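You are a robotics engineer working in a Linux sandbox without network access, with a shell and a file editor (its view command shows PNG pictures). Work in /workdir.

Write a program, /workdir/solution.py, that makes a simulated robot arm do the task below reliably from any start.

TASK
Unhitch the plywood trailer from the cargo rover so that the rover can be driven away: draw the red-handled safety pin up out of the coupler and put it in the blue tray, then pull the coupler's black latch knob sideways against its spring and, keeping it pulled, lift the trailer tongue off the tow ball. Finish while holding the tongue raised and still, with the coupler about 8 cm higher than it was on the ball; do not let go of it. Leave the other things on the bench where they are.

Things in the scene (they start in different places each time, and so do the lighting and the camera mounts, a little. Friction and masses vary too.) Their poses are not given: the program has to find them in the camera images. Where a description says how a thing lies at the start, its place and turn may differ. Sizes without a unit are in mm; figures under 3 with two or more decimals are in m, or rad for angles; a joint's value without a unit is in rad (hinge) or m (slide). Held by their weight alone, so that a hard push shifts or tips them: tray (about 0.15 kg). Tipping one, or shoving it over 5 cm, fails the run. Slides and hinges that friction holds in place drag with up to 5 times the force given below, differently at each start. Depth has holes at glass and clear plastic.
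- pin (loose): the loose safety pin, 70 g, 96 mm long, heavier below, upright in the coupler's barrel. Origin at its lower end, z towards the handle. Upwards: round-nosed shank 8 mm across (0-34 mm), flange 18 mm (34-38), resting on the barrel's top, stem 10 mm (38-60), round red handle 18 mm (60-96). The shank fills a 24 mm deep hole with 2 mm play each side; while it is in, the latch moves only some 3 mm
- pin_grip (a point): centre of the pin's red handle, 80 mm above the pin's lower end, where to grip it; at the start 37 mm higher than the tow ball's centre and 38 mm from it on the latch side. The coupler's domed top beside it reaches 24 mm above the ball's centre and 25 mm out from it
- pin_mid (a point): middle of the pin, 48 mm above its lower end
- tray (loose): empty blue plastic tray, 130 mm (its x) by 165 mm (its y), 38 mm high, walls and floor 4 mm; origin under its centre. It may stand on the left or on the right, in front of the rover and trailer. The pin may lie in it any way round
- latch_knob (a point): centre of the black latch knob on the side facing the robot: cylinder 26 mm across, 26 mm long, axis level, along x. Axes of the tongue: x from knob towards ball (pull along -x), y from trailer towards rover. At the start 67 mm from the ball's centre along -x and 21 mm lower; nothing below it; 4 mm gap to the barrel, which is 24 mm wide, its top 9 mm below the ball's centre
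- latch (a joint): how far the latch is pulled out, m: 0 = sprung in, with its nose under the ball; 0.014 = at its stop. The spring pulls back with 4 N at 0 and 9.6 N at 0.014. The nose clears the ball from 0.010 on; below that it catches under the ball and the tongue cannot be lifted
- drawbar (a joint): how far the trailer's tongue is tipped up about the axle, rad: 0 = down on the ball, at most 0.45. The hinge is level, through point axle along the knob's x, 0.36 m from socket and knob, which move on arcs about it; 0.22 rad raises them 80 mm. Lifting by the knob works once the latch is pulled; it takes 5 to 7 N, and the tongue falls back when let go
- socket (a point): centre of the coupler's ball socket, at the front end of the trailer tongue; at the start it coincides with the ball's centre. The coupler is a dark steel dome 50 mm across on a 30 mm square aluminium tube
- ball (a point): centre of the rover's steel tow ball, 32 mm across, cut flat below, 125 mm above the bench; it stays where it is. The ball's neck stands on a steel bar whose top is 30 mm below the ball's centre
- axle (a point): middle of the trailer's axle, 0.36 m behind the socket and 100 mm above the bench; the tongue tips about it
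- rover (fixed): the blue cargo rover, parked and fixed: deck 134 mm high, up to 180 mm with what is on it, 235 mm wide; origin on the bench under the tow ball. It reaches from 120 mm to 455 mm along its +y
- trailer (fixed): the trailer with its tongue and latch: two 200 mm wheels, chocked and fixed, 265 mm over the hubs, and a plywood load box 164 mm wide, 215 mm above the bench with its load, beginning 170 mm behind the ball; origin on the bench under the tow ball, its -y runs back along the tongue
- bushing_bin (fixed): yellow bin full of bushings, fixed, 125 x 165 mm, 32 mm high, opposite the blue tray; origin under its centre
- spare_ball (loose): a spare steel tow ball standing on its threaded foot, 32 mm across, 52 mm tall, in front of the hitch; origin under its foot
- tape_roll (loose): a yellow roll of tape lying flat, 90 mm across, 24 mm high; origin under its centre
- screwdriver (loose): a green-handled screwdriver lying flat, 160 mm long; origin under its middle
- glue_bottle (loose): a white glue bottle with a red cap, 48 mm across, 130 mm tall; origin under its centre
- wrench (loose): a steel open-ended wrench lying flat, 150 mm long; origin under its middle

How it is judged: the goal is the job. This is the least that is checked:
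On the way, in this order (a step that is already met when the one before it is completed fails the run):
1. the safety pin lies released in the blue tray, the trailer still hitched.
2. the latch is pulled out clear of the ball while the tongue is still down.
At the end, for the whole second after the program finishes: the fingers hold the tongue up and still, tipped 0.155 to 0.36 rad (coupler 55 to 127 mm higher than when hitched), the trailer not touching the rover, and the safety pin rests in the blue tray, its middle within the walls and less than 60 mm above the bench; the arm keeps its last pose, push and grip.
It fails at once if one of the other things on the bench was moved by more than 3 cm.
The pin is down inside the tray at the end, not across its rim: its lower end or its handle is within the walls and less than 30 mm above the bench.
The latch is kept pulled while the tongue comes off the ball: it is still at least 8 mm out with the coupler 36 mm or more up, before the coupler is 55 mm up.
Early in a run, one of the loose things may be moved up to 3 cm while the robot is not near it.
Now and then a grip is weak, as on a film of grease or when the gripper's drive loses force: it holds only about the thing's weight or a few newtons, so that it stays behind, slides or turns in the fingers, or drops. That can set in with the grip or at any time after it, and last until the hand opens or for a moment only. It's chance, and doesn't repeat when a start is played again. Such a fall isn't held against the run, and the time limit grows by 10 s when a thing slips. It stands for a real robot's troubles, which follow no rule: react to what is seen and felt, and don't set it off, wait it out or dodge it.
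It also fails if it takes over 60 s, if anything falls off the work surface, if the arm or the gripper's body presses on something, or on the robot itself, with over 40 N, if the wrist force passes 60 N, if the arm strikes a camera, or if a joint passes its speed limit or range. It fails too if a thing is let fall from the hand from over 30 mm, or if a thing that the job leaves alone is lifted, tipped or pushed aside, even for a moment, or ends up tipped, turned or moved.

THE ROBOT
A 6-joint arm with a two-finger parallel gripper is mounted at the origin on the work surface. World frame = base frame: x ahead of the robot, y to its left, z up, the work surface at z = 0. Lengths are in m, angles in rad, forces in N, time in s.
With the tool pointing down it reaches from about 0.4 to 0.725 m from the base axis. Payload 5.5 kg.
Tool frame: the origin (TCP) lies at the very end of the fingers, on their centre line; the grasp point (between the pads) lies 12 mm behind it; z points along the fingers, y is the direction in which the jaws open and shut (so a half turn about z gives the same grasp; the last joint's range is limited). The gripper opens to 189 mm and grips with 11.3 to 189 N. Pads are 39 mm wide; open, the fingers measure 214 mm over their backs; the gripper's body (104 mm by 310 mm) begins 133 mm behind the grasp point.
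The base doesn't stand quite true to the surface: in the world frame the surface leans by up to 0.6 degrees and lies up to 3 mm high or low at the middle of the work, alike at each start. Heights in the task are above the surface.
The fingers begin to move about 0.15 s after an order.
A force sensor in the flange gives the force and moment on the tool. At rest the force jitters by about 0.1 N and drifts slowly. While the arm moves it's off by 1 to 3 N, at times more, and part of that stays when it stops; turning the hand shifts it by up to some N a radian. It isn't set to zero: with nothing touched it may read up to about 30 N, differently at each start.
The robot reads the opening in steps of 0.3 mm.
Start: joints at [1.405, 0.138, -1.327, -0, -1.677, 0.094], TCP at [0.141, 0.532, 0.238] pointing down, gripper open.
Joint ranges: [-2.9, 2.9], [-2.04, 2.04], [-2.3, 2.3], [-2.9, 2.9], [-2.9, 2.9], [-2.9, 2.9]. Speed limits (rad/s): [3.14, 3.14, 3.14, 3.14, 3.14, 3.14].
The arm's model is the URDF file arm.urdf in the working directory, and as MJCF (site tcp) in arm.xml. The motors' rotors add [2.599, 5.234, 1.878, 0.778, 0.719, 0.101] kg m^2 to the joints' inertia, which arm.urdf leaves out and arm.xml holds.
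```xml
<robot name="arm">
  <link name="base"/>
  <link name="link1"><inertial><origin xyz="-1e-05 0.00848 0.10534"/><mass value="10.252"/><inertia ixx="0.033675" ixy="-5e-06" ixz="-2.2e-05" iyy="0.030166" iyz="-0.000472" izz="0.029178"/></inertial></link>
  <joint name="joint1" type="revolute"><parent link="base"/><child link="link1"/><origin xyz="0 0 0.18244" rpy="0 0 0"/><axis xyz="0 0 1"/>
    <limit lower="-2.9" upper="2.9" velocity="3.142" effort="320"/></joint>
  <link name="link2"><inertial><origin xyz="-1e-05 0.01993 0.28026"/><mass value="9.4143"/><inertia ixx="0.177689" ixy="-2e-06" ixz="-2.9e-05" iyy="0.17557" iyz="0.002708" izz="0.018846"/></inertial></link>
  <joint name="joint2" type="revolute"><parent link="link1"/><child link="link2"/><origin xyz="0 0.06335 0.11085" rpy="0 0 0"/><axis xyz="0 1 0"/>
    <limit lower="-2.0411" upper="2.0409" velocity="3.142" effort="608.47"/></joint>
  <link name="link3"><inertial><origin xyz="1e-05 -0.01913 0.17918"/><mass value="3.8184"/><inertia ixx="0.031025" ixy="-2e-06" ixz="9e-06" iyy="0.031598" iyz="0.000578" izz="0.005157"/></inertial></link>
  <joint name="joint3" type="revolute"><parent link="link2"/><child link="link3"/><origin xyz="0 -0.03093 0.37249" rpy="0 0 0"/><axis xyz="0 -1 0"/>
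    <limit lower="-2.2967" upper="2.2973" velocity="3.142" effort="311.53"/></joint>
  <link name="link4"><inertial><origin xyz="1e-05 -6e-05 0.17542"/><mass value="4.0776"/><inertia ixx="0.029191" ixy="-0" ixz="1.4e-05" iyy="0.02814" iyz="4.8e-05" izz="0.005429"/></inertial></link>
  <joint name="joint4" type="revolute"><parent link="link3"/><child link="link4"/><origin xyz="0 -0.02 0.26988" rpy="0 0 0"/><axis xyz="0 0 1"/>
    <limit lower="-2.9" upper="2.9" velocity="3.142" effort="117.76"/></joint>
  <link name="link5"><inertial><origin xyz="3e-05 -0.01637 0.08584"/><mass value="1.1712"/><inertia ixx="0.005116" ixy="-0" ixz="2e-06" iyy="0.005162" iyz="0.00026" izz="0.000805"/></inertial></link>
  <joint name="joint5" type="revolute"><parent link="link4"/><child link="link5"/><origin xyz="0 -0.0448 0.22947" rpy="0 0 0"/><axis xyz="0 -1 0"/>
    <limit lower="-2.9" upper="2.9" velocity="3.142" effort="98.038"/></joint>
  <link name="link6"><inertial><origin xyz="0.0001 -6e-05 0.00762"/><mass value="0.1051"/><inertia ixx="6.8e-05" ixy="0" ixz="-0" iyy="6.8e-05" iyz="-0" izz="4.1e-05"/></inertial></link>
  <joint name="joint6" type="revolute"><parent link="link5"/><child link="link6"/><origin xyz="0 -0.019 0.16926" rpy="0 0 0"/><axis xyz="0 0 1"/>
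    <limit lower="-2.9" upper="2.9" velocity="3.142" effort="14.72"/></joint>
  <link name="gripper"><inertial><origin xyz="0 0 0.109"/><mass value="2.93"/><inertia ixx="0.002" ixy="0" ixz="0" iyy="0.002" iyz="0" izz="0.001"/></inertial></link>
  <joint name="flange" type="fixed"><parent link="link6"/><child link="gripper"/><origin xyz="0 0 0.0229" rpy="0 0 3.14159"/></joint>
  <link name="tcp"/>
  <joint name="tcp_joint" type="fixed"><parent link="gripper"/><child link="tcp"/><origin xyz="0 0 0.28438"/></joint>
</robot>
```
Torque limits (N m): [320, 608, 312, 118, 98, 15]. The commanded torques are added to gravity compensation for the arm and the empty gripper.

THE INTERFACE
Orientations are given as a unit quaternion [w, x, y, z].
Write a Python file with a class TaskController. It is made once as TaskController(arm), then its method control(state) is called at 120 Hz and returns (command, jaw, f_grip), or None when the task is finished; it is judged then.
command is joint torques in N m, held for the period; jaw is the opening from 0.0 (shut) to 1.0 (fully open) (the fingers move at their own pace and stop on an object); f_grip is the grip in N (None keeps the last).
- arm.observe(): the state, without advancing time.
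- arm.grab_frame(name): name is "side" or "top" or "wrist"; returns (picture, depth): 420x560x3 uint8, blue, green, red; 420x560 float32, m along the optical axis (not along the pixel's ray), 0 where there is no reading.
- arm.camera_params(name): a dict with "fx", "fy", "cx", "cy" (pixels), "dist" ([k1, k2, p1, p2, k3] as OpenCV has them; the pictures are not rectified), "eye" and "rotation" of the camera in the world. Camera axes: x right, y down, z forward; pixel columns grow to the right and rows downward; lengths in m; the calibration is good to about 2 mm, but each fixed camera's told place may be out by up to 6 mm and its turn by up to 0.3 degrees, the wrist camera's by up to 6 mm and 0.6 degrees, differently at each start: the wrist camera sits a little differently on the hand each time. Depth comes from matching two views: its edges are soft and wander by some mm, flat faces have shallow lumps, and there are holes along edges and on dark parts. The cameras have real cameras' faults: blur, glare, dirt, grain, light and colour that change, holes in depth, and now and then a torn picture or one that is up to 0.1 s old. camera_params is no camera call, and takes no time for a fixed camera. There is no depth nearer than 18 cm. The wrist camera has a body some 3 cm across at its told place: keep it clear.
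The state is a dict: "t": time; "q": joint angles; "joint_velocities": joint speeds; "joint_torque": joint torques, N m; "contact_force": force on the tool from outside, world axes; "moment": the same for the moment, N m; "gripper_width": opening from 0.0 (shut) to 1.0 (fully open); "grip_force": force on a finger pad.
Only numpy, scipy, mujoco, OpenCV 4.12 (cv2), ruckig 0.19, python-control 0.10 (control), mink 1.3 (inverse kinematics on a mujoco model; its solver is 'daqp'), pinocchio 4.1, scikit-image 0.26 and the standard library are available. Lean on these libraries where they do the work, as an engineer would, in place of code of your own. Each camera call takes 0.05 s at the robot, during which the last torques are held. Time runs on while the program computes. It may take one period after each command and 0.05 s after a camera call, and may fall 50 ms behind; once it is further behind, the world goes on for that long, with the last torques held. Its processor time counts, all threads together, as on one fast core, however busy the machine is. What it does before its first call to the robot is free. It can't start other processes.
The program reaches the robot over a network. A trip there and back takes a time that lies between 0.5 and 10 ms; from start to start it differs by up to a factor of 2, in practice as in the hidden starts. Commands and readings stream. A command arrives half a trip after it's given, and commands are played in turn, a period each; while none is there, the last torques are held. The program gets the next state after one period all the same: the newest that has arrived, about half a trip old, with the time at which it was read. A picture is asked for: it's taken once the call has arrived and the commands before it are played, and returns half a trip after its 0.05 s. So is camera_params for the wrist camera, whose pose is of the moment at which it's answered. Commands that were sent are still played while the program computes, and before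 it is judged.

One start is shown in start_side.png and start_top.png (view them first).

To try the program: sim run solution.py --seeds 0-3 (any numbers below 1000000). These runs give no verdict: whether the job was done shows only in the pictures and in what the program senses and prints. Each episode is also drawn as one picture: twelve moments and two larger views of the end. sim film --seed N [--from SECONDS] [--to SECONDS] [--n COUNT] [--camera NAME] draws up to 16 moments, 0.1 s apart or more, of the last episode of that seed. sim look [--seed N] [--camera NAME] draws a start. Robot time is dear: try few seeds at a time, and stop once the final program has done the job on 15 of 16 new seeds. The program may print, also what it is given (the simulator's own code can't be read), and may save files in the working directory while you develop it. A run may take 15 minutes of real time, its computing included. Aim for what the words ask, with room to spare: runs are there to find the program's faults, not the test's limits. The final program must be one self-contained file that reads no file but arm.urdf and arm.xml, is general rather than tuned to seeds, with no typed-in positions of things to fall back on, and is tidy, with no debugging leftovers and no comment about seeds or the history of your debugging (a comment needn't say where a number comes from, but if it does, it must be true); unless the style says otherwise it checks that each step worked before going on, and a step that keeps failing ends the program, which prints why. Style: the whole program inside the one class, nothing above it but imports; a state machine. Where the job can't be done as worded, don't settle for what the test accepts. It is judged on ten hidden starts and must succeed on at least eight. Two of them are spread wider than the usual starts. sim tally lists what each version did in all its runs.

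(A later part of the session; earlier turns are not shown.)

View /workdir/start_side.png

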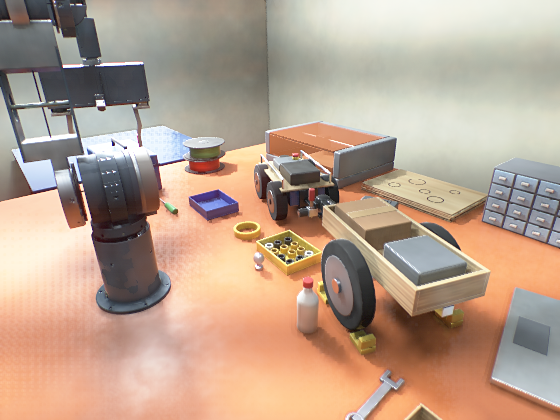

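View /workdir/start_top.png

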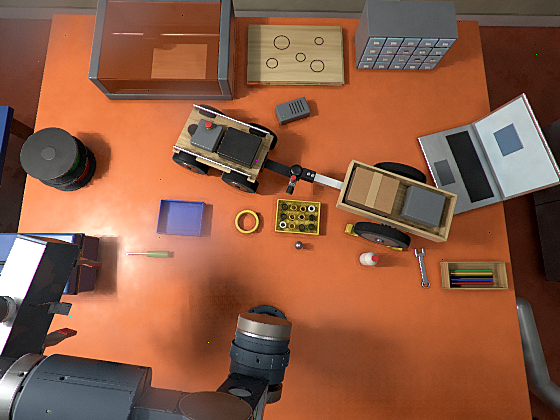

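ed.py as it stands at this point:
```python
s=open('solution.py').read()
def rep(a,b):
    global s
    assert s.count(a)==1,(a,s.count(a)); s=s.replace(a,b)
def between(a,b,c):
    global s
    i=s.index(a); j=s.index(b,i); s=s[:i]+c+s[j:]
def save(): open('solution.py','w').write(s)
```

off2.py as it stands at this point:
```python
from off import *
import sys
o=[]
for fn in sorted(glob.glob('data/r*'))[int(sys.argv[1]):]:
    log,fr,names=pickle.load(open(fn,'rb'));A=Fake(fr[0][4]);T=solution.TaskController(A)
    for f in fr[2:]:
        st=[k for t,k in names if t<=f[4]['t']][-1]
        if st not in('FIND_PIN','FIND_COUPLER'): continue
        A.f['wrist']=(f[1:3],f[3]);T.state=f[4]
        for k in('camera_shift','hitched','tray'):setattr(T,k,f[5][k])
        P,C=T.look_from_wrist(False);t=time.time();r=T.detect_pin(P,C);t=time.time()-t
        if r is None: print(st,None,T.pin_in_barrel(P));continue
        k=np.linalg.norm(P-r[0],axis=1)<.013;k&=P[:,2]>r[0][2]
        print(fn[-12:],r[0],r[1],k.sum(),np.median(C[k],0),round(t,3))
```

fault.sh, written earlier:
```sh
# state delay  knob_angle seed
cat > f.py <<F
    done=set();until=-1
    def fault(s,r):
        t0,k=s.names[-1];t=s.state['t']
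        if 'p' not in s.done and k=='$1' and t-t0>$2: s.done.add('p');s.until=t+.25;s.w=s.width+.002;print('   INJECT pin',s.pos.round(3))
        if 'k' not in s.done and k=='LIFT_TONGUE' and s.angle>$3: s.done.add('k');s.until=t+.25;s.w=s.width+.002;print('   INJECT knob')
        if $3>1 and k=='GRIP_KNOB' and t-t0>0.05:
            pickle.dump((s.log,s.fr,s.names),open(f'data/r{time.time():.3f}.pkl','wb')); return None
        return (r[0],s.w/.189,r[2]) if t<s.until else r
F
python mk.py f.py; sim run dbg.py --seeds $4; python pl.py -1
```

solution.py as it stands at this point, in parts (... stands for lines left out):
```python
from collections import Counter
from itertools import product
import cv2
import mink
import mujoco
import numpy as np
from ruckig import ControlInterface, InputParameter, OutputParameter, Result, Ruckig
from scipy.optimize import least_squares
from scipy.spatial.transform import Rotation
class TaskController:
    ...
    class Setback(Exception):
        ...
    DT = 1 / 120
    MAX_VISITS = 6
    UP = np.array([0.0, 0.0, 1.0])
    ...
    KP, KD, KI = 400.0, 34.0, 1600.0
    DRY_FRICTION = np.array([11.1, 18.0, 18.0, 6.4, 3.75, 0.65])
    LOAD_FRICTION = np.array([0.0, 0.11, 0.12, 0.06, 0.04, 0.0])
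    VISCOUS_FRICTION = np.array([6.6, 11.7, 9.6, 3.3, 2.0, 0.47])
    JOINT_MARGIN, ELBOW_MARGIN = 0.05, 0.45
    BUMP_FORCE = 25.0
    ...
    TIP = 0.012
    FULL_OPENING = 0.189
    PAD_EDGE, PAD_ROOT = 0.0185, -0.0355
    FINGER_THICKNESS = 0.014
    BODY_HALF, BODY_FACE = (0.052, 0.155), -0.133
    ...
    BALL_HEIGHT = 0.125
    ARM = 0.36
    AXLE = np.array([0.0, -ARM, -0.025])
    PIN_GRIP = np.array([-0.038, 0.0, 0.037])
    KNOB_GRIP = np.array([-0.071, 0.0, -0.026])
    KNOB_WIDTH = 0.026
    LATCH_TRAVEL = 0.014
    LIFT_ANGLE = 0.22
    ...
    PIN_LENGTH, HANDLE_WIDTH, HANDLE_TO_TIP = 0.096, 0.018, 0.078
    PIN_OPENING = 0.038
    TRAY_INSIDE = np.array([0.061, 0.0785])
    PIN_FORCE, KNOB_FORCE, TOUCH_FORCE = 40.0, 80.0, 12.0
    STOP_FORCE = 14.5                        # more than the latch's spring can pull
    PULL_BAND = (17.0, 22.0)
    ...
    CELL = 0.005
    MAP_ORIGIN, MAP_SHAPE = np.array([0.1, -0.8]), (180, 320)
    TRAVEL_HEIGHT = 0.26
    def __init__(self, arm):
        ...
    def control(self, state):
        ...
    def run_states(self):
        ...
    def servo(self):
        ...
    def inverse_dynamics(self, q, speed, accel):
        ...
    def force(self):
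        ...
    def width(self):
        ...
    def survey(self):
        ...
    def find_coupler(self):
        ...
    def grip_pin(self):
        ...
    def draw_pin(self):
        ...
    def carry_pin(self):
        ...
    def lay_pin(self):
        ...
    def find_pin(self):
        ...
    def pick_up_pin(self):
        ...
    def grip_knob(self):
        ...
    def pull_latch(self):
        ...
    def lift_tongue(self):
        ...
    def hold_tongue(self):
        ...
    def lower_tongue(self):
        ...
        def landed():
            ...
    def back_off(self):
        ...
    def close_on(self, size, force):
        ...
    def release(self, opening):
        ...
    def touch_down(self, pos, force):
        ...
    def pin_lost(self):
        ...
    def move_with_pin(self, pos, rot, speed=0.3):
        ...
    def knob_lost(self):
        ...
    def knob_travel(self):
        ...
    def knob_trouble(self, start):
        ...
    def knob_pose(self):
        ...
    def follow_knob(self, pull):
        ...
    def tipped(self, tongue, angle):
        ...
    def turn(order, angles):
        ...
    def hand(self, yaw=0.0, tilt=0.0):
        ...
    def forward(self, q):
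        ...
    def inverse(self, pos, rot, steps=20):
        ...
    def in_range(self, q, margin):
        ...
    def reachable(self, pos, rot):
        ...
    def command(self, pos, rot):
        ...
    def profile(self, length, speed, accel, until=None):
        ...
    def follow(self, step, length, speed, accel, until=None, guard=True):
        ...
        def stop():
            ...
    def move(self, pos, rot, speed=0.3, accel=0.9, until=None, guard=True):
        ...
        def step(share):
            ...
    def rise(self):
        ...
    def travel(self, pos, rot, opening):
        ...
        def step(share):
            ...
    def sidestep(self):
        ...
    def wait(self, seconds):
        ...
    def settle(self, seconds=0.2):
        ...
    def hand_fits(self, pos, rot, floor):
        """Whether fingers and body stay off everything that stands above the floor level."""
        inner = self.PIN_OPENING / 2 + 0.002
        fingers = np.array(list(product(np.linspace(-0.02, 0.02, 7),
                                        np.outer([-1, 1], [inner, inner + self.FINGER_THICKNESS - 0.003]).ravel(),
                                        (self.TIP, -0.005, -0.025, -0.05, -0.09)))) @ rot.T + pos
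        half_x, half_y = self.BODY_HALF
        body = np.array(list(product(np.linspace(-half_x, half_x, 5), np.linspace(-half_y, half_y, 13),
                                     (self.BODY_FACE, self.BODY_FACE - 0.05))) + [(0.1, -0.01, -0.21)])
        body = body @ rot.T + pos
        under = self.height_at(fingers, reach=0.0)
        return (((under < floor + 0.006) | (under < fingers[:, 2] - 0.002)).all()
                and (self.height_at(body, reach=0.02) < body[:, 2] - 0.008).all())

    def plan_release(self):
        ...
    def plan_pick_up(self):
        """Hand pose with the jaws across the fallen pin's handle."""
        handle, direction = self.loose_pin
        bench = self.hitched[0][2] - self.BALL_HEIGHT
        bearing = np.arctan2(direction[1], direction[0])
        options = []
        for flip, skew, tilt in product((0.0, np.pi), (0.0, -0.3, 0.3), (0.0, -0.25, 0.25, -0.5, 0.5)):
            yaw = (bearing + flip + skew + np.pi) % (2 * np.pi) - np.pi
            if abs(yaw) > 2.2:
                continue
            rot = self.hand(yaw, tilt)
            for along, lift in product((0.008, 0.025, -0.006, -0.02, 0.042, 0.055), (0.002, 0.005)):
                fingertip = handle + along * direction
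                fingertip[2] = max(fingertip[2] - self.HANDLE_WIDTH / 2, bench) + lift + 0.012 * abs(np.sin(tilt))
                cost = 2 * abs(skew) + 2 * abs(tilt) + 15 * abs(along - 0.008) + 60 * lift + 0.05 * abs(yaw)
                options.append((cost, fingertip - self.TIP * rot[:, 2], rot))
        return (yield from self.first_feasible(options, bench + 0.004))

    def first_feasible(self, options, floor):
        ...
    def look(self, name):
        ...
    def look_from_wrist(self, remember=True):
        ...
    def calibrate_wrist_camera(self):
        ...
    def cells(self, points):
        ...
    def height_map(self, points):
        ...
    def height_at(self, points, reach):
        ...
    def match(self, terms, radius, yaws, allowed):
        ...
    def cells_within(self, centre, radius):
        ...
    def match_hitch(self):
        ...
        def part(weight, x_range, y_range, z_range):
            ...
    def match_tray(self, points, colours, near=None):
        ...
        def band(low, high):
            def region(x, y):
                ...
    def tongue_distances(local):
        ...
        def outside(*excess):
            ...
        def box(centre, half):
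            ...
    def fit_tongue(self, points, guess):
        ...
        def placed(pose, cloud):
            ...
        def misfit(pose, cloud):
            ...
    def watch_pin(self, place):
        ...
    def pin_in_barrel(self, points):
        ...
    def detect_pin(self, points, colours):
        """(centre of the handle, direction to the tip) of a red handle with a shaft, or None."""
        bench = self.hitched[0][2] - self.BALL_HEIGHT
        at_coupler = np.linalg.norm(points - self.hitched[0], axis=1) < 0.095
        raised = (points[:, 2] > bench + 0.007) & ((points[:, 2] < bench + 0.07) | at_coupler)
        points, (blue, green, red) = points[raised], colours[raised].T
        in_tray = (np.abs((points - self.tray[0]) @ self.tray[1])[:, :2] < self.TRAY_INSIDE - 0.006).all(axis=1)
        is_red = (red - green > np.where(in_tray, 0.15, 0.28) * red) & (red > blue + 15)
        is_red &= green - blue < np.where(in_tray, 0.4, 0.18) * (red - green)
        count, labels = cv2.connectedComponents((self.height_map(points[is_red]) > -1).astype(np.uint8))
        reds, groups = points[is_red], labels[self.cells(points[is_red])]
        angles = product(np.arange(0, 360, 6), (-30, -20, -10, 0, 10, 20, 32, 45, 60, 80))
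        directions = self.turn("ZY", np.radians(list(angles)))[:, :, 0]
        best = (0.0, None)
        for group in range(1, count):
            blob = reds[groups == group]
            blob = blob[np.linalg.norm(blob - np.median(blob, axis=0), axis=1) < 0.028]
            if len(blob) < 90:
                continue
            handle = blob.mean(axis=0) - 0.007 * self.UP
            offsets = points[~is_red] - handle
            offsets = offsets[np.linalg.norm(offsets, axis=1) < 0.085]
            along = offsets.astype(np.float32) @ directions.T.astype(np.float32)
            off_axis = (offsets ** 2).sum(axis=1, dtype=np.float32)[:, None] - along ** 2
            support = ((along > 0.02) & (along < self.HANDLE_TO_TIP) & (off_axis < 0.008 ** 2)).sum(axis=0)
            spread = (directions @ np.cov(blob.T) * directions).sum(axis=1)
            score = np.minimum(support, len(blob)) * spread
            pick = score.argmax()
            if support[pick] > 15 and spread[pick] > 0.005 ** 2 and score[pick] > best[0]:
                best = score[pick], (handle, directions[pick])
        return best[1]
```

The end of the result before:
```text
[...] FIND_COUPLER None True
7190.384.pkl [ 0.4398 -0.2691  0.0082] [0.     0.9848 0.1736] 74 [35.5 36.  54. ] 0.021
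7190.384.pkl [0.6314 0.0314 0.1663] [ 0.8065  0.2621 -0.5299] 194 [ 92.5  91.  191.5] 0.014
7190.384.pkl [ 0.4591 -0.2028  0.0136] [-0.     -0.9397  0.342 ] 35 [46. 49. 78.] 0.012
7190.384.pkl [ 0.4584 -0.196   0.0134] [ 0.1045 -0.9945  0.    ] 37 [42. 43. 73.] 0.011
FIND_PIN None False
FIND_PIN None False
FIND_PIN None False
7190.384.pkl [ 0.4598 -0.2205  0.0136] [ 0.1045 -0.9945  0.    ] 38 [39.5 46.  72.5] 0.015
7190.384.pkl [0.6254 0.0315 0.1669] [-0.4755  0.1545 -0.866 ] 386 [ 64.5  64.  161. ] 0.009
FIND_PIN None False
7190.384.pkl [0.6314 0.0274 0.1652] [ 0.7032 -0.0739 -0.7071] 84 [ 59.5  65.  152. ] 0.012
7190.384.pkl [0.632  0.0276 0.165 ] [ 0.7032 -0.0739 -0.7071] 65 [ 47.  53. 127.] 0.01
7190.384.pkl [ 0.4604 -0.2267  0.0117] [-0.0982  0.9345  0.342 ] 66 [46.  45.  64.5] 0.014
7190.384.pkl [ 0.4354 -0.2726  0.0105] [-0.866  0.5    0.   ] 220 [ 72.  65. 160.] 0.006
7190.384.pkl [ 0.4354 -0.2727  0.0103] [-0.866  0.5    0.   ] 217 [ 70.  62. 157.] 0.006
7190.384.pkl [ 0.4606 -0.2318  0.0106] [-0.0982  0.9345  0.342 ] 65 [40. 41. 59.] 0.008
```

```bash
cd /workdir; python - <<'E'
from ed import *
between("        in_tray = (np.abs","        count, labels",'''        redness = red - green
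        is_red = (redness > np.maximum(0.3 * red, 28)) & (green - blue < 0.18 * redness) & (red > blue + 15)
''')
save()
E
OMP_NUM_THREADS=1 python off2.py 0;  bash fault.sh DRAW_PIN 1.1 2 7
```

View /workdir/m2.png

```text
6860.066.pkl [ 0.4815 -0.1416  0.0109] [-0.1801 -0.8471  0.5   ] 53 [ 85.  86. 133.] 0.022
6860.066.pkl [ 0.3947 -0.15    0.0106] [0.5   0.866 0.   ] 174 [102.   93.5 222.5] 0.008
6860.066.pkl [ 0.3948 -0.1499  0.0105] [0.5   0.866 0.   ] 172 [101.   93.  222.5] 0.008
6860.066.pkl [ 0.487  -0.1132  0.0111] [-0.0982 -0.9345  0.342 ] 46 [ 78.   78.5 126. ] 0.007
FIND_COUPLER None True
6903.656.pkl [ 0.5309 -0.0955  0.1677] [ 0.8295  0.1763 -0.5299] 301 [ 77.  78. 184.] 0.015
6903.656.pkl [ 0.4036 -0.1436  0.0107] [-0. -1.  0.] 188 [ 66.   62.  148.5] 0.008
6903.656.pkl [ 0.4035 -0.1435  0.0105] [-0. -1.  0.] 183 [ 66.  64. 150.] 0.008
6903.656.pkl [ 0.4044 -0.1429  0.0112] [-0.     -0.9848  0.1736] 182 [ 78.   76.  170.5] 0.008
FIND_COUPLER None True
6903.891.pkl [0.3822 0.1692 0.0131] [0. 1. 0.] 182 [ 61.   56.  133.5] 0.008
6903.891.pkl [0.3821 0.1691 0.0125] [0. 1. 0.] 171 [ 61.  55. 132.] 0.008
6903.891.pkl [0.3832 0.1682 0.0126] [0. 1. 0.] 161 [ 64.  57. 140.] 0.007
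FIND_COUPLER None True
6957.926.pkl [0.4743 0.291  0.0126] [-0.7431  0.6691  0.    ] 191 [ 54.  49. 137.] 0.014
6957.926.pkl [0.4744 0.291  0.0132] [-0.7431  0.6691  0.    ] 205 [ 54.  49. 136.] 0.014
FIND_COUPLER None False
FIND_COUPLER None True
6980.143.pkl [ 0.3917 -0.3347  0.0107] [0.309  0.9511 0.    ] 206 [36. 31. 99.] 0.007
6980.143.pkl [ 0.3917 -0.3346  0.0106] [0.309  0.9511 0.    ] 201 [36. 31. 99.] 0.008
FIND_COUPLER None False
FIND_COUPLER None True
7052.621.pkl [0.5515 0.1748 0.0095] [0.9781 0.2079 0.    ] 251 [ 68.  76. 176.] 0.006
7052.621.pkl [0.5512 0.1748 0.0092] [0.9794 0.1029 0.1736] 243 [ 67.  75. 174.] 0.006
7052.621.pkl [0.3904 0.2324 0.0134] [ 0.2079 -0.9781  0.    ] 184 [ 66.  58. 164.] 0.008
7052.621.pkl [0.3904 0.2323 0.0134] [ 0.2079 -0.9781  0.    ] 188 [ 66.  58. 163.] 0.008
FIND_COUPLER None False
FIND_COUPLER None True
FIND_COUPLER None True
7190.384.pkl [0.6314 0.0314 0.1665] [ 0.8065  0.2621 -0.5299] 207 [ 93.  91. 197.] 0.013
7190.384.pkl [0.6229 0.0333 0.1648] [-0.1405  0.1021 -0.9848] 191 [ 71.  73. 169.] 0.008
7190.384.pkl [0.623  0.0332 0.1648] [-0.4891  0.104  -0.866 ] 206 [ 67.  68. 161.] 0.008
FIND_PIN None False
FIND_PIN None False
FIND_PIN None False
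7190.384.pkl [0.6253 0.0316 0.1671] [-0.4755  0.1545 -0.866 ] 398 [ 61.  60. 155.] 0.01
7190.384.pkl [0.6254 0.0315 0.1669] [-0.4755  0.1545 -0.866 ] 386 [ 64.5  64.  161. ] 0.009
FIND_PIN None False
7190.384.pkl [0.6313 0.0274 0.1656] [ 0.7032 -0.0739 -0.7071] 97 [ 85.  88. 189.] 0.012
7190.384.pkl [0.632  0.0276 0.165 ] [ 0.7032 -0.0739 -0.7071] 65 [ 47.  53. 127.] 0.011
FIND_COUPLER None True
7190.384.pkl [ 0.4355 -0.2726  0.0105] [-0.866  0.5    0.   ] 219 [ 72.  65. 160.] 0.007
7190.384.pkl [ 0.4356 -0.2728  0.0103] [-0.866  0.5    0.   ] 217 [ 70.  62. 157.] 0.007
7190.384.pkl [ 0.4356 -0.2691  0.0093] [-0.8529  0.4924  0.1736] 179 [ 73.  65. 158.] 0.007
seed 7: ran (17.97 s, 0.63 s of it while the program computed)
  peaks (forces smoothed over 0.04 s; joint_speed as a share of its limit): {'wrist_N': 6.43, 'joint_speed': 0.57}
  printed:
      0.0 s  SURVEY
      1.4 s  FIND_COUPLER
      3.0 s  GRIP_PIN
      6.1 s  DRAW_PIN
       INJECT pin [0.604 0.088 0.23 ]
             the pin slipped out of the fingers
      7.8 s  FIND_PIN
       pin [0.614 0.119 0.009] [-0.95 -0.31  0.  ] tray [0.363 0.208 0.005]
       pin [0.614 0.118 0.01 ] [-0.95 -0.31  0.  ] tray [0.363 0.208 0.005]
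     10.6 s  PICK_UP_PIN
             the fallen pin lies where the hand cannot get at it
     10.9 s  FIND_PIN
       pin [0.613 0.117 0.009] [-0.98 -0.21  0.  ] tray [0.363 0.208 0.005]
     11.8 s  PICK_UP_PIN
             the fallen pin lies where the hand cannot get at it
     12.1 s  FIND_PIN
       pin [0.612 0.117 0.009] [-0.98 -0.21  0.  ] tray [0.363 0.208 0.005]
     12.9 s  PICK_UP_PIN
             the fallen pin lies where the hand cannot get at it
     13.2 s  FIND_PIN
       pin [0.614 0.117 0.009] [-0.95 -0.31  0.  ] tray [0.363 0.208 0.005]
     14.1 s  PICK_UP_PIN
             the fallen pin lies where the hand cannot get at it
     14.4 s  FIND_PIN
       pin [0.613 0.117 0.009] [-0.96 -0.2   0.17] tray [0.363 0.208 0.005]
     15.3 s  PICK_UP_PIN
             the fallen pin lies where the hand cannot get at it
     15.6 s  FIND_PIN
       pin [0.613 0.118 0.01 ] [-0.95 -0.31  0.  ] tray [0.363 0.208 0.005]
     16.4 s  PICK_UP_PIN
             the fallen pin lies where the hand cannot get at it
    Giving up: FIND_PIN keeps being needed. Last trouble: the fallen pin lies where the hand cannot get at it.
seed 7 drawn, picture: /workdir/pics/film_19_7.png
1 run
```

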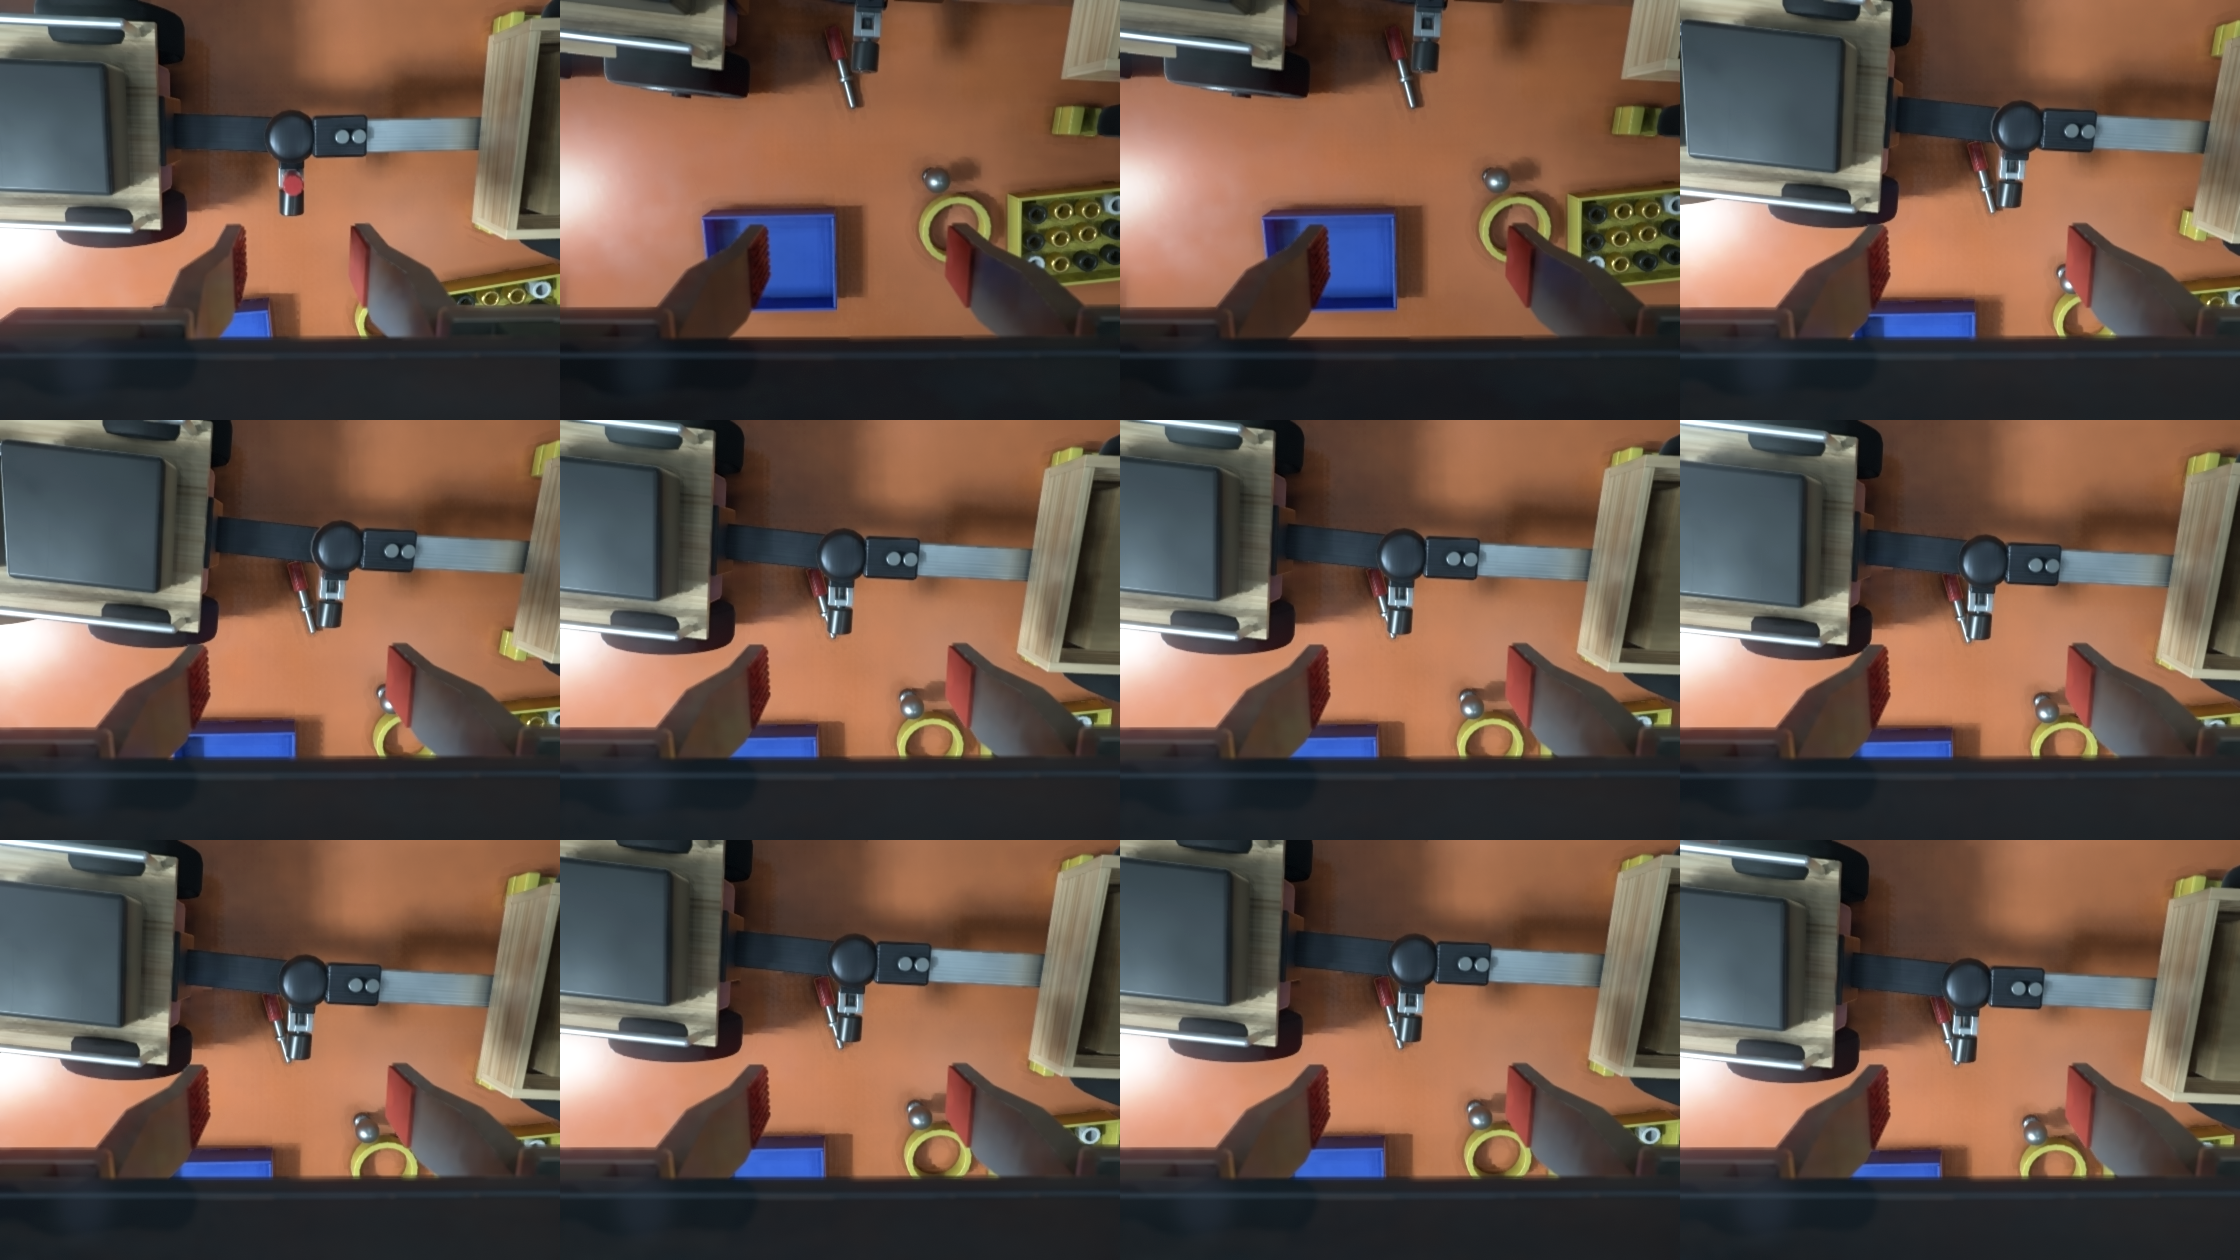

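```bash
cd /workdir; python - <<'E'
from ed import *
rep("""            if len(blob) < 90:
                continue
""","""            if len(blob) < 90 or (np.linalg.norm(blob - blob.mean(axis=0), axis=1) < 0.012).sum() < 85:
                continue
""")
rep("(0.0, -0.25, 0.25, -0.5, 0.5)","(0.0, -0.2, 0.2, -0.38, 0.38, -0.55, 0.55)")
rep("self.height_at(body, reach=0.02) < body[:, 2] - 0.008","self.height_at(body, reach=0.015) < body[:, 2] - 0.007")
rep("np.linspace(-half_y, half_y, 13)","np.linspace(-half_y, half_y, 15)")
save()
E
OMP_NUM_THREADS=1 python off2.py 0 | awk 'NR<8||NR>40';  bash fault.sh CARRY_PIN 0.15 2 5; cp m2.png m3.png; bash fault.sh CARRY_PIN 0.35 2 9
```

View /workdir/m3.png

View /workdir/m2.png

```text
6860.066.pkl [ 0.5799 -0.      0.1692] [ 0.8434  0.0886 -0.5299] 294 [112. 114. 255.] 0.031
6860.066.pkl [ 0.3947 -0.15    0.0106] [0.5   0.866 0.   ] 174 [102.   93.5 222.5] 0.009
6860.066.pkl [ 0.3948 -0.1499  0.0105] [0.5   0.866 0.   ] 172 [101.   93.  222.5] 0.009
FIND_COUPLER None False
FIND_COUPLER None True
6903.656.pkl [ 0.5309 -0.0955  0.1677] [ 0.8295  0.1763 -0.5299] 301 [ 77.  78. 184.] 0.018
6903.656.pkl [ 0.4036 -0.1436  0.0107] [-0. -1.  0.] 188 [ 66.   62.  148.5] 0.009
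FIND_COUPLER None True
7190.384.pkl [ 0.4355 -0.2726  0.0105] [-0.866  0.5    0.   ] 219 [ 72.  65. 160.] 0.008
7190.384.pkl [ 0.4356 -0.2728  0.0103] [-0.866  0.5    0.   ] 217 [ 70.  62. 157.] 0.008
7190.384.pkl [ 0.4356 -0.2691  0.0093] [-0.8529  0.4924  0.1736] 179 [ 73.  65. 158.] 0.008
FIND_COUPLER None True
7253.830.pkl [0.6136 0.1184 0.0087] [-0.9511 -0.309   0.    ] 230 [30. 29. 72.] 0.007
7253.830.pkl [0.6135 0.1186 0.0087] [-0.9511 -0.309   0.    ] 238 [29. 28. 69.] 0.007
7253.830.pkl [0.6144 0.1179 0.0097] [-0.9511 -0.309   0.    ] 202 [38. 38. 81.] 0.007
7253.830.pkl [0.6142 0.1179 0.0098] [-0.9511 -0.309   0.    ] 215 [36. 38. 79.] 0.007
7253.830.pkl [0.6132 0.1168 0.0094] [-0.9781 -0.2079  0.    ] 202 [41. 40. 89.] 0.007
7253.830.pkl [0.6127 0.1169 0.0092] [-0.9781 -0.2079  0.    ] 201 [41. 40. 89.] 0.007
7253.830.pkl [0.6125 0.1171 0.0097] [-0.9511 -0.309   0.    ] 208 [43. 43. 90.] 0.007
7253.830.pkl [0.6124 0.1171 0.0095] [-0.9781 -0.2079  0.    ] 204 [45. 44. 92.] 0.007
7253.830.pkl [0.614  0.1173 0.0095] [-0.9781 -0.2079  0.    ] 213 [40. 40. 89.] 0.007
7253.830.pkl [0.614  0.1174 0.0095] [-0.9511 -0.309   0.    ] 209 [39. 39. 86.] 0.007
7253.830.pkl [0.6125 0.117  0.0094] [-0.9366 -0.3043  0.1736] 193 [46. 43. 96.] 0.007
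7253.830.pkl [0.6127 0.1167 0.009 ] [-0.9633 -0.2048  0.1736] 187 [43. 42. 94.] 0.007
7253.830.pkl [0.6137 0.1173 0.0098] [-0.9511 -0.309   0.    ] 198 [39. 40. 87.] 0.007
7253.830.pkl [0.6132 0.1176 0.0096] [-0.9511 -0.309   0.    ] 208 [42. 42. 90.] 0.007
seed 5: ran (27.06 s, 0.46 s of it while the program computed)
  peaks (forces smoothed over 0.04 s; joint_speed as a share of its limit): {'wrist_N': 7.23, 'joint_speed': 0.56}
  printed:
      0.0 s  SURVEY
      1.2 s  FIND_COUPLER
      2.7 s  GRIP_PIN
      5.8 s  DRAW_PIN
      7.6 s  CARRY_PIN
       INJECT pin [0.444 0.162 0.23 ]
             the pin slipped out of the fingers
      8.4 s  FIND_PIN
       pin [0.579 0.027 0.009] [ 0.95 -0.31  0.  ] tray [ 0.428 -0.308 -0.   ]
       pin [0.58  0.026 0.009] [ 0.95 -0.31  0.  ] tray [ 0.428 -0.308 -0.   ]
     11.6 s  PICK_UP_PIN
             the fallen pin lies where the hand cannot get at it
     12.0 s  FIND_PIN
       pin [0.58  0.028 0.009] [ 0.98 -0.21  0.  ] tray [ 0.428 -0.308 -0.   ]
       pin [0.581 0.026 0.009] [ 0.95 -0.31  0.  ] tray [ 0.428 -0.308 -0.   ]
     14.3 s  PICK_UP_PIN
             the fallen pin lies where the hand cannot get at it
     14.7 s  FIND_PIN
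       pin [0.579 0.028 0.009] [ 0.94 -0.3   0.17] tray [ 0.428 -0.308 -0.   ]
       pin [0.581 0.026 0.009] [ 0.91 -0.41  0.  ] tray [ 0.428 -0.308 -0.   ]
     17.1 s  PICK_UP_PIN
             the fallen pin lies where the hand cannot get at it
     17.5 s  FIND_PIN
       pin [0.58  0.028 0.009] [ 0.95 -0.31  0.  ] tray [ 0.428 -0.308 -0.   ]
       pin [0.58  0.026 0.009] [ 0.95 -0.31  0.  ] tray [ 0.428 -0.308 -0.   ]
     19.8 s  PICK_UP_PIN
             the fallen pin lies where the hand cannot get at it
     20.2 s  FIND_PIN
       pin [0.58  0.028 0.009] [ 0.9  -0.4   0.17] tray [ 0.428 -0.308 -0.   ]
       pin [0.58  0.026 0.009] [ 0.95 -0.31  0.  ] tray [ 0.428 -0.308 -0.   ]
     22.5 s  PICK_UP_PIN
             the fallen pin lies where the hand cannot get at it
     22.9 s  FIND_PIN
       pin [0.58  0.028 0.009] [ 0.95 -0.31  0.  ] tray [ 0.428 -0.308 -0.   ]
       pin [0.58  0.026 0.009] [ 0.95 -0.31  0.  ] tray [ 0.428 -0.308 -0.   ]
     25.3 s  PICK_UP_PIN
             the fallen pin lies where the hand cannot get at it
    Giving up: FIND_PIN keeps being needed. Last trouble: the fallen pin lies where the hand cannot get at it.
seed 5 drawn, picture: /workdir/pics/film_20_5.png
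1 run
seed 9: ran (30.91 s, 0.53 s of it while the program computed)
  peaks (forces smoothed over 0.04 s; joint_speed as a share of its limit): {'wrist_N': 7.01, 'joint_speed': 0.58}
  printed:
      0.0 s  SURVEY
      1.3 s  FIND_COUPLER
      3.0 s  GRIP_PIN
      6.1 s  DRAW_PIN
      7.9 s  CARRY_PIN
       INJECT pin [ 0.481 -0.044  0.221]
             the pin slipped out of the fingers
      8.9 s  FIND_PIN
       pin [ 0.565 -0.171  0.008] [-0.98  0.21  0.  ] tray [ 0.452 -0.283  0.002]
       pin [ 0.563 -0.171  0.007] [-0.98  0.21  0.  ] tray [ 0.452 -0.283  0.002]
     12.3 s  PICK_UP_PIN
       plan [ 0.552 -0.169  0.016] [-12. -11. 180.]
     17.3 s  CARRY_PIN
     19.7 s  LAY_PIN
       plan [ 0.464 -0.302  0.023] [-60. -17. 180.]
     24.8 s  FIND_PIN
       pin [ 0.471 -0.312  0.01 ] [-0.5   0.87  0.  ] tray [ 0.452 -0.283  0.002]
     28.2 s  FIND_COUPLER
     29.6 s  GRIP_KNOB
seed 9 drawn, picture: /workdir/pics/film_21_9.png
1 run
```

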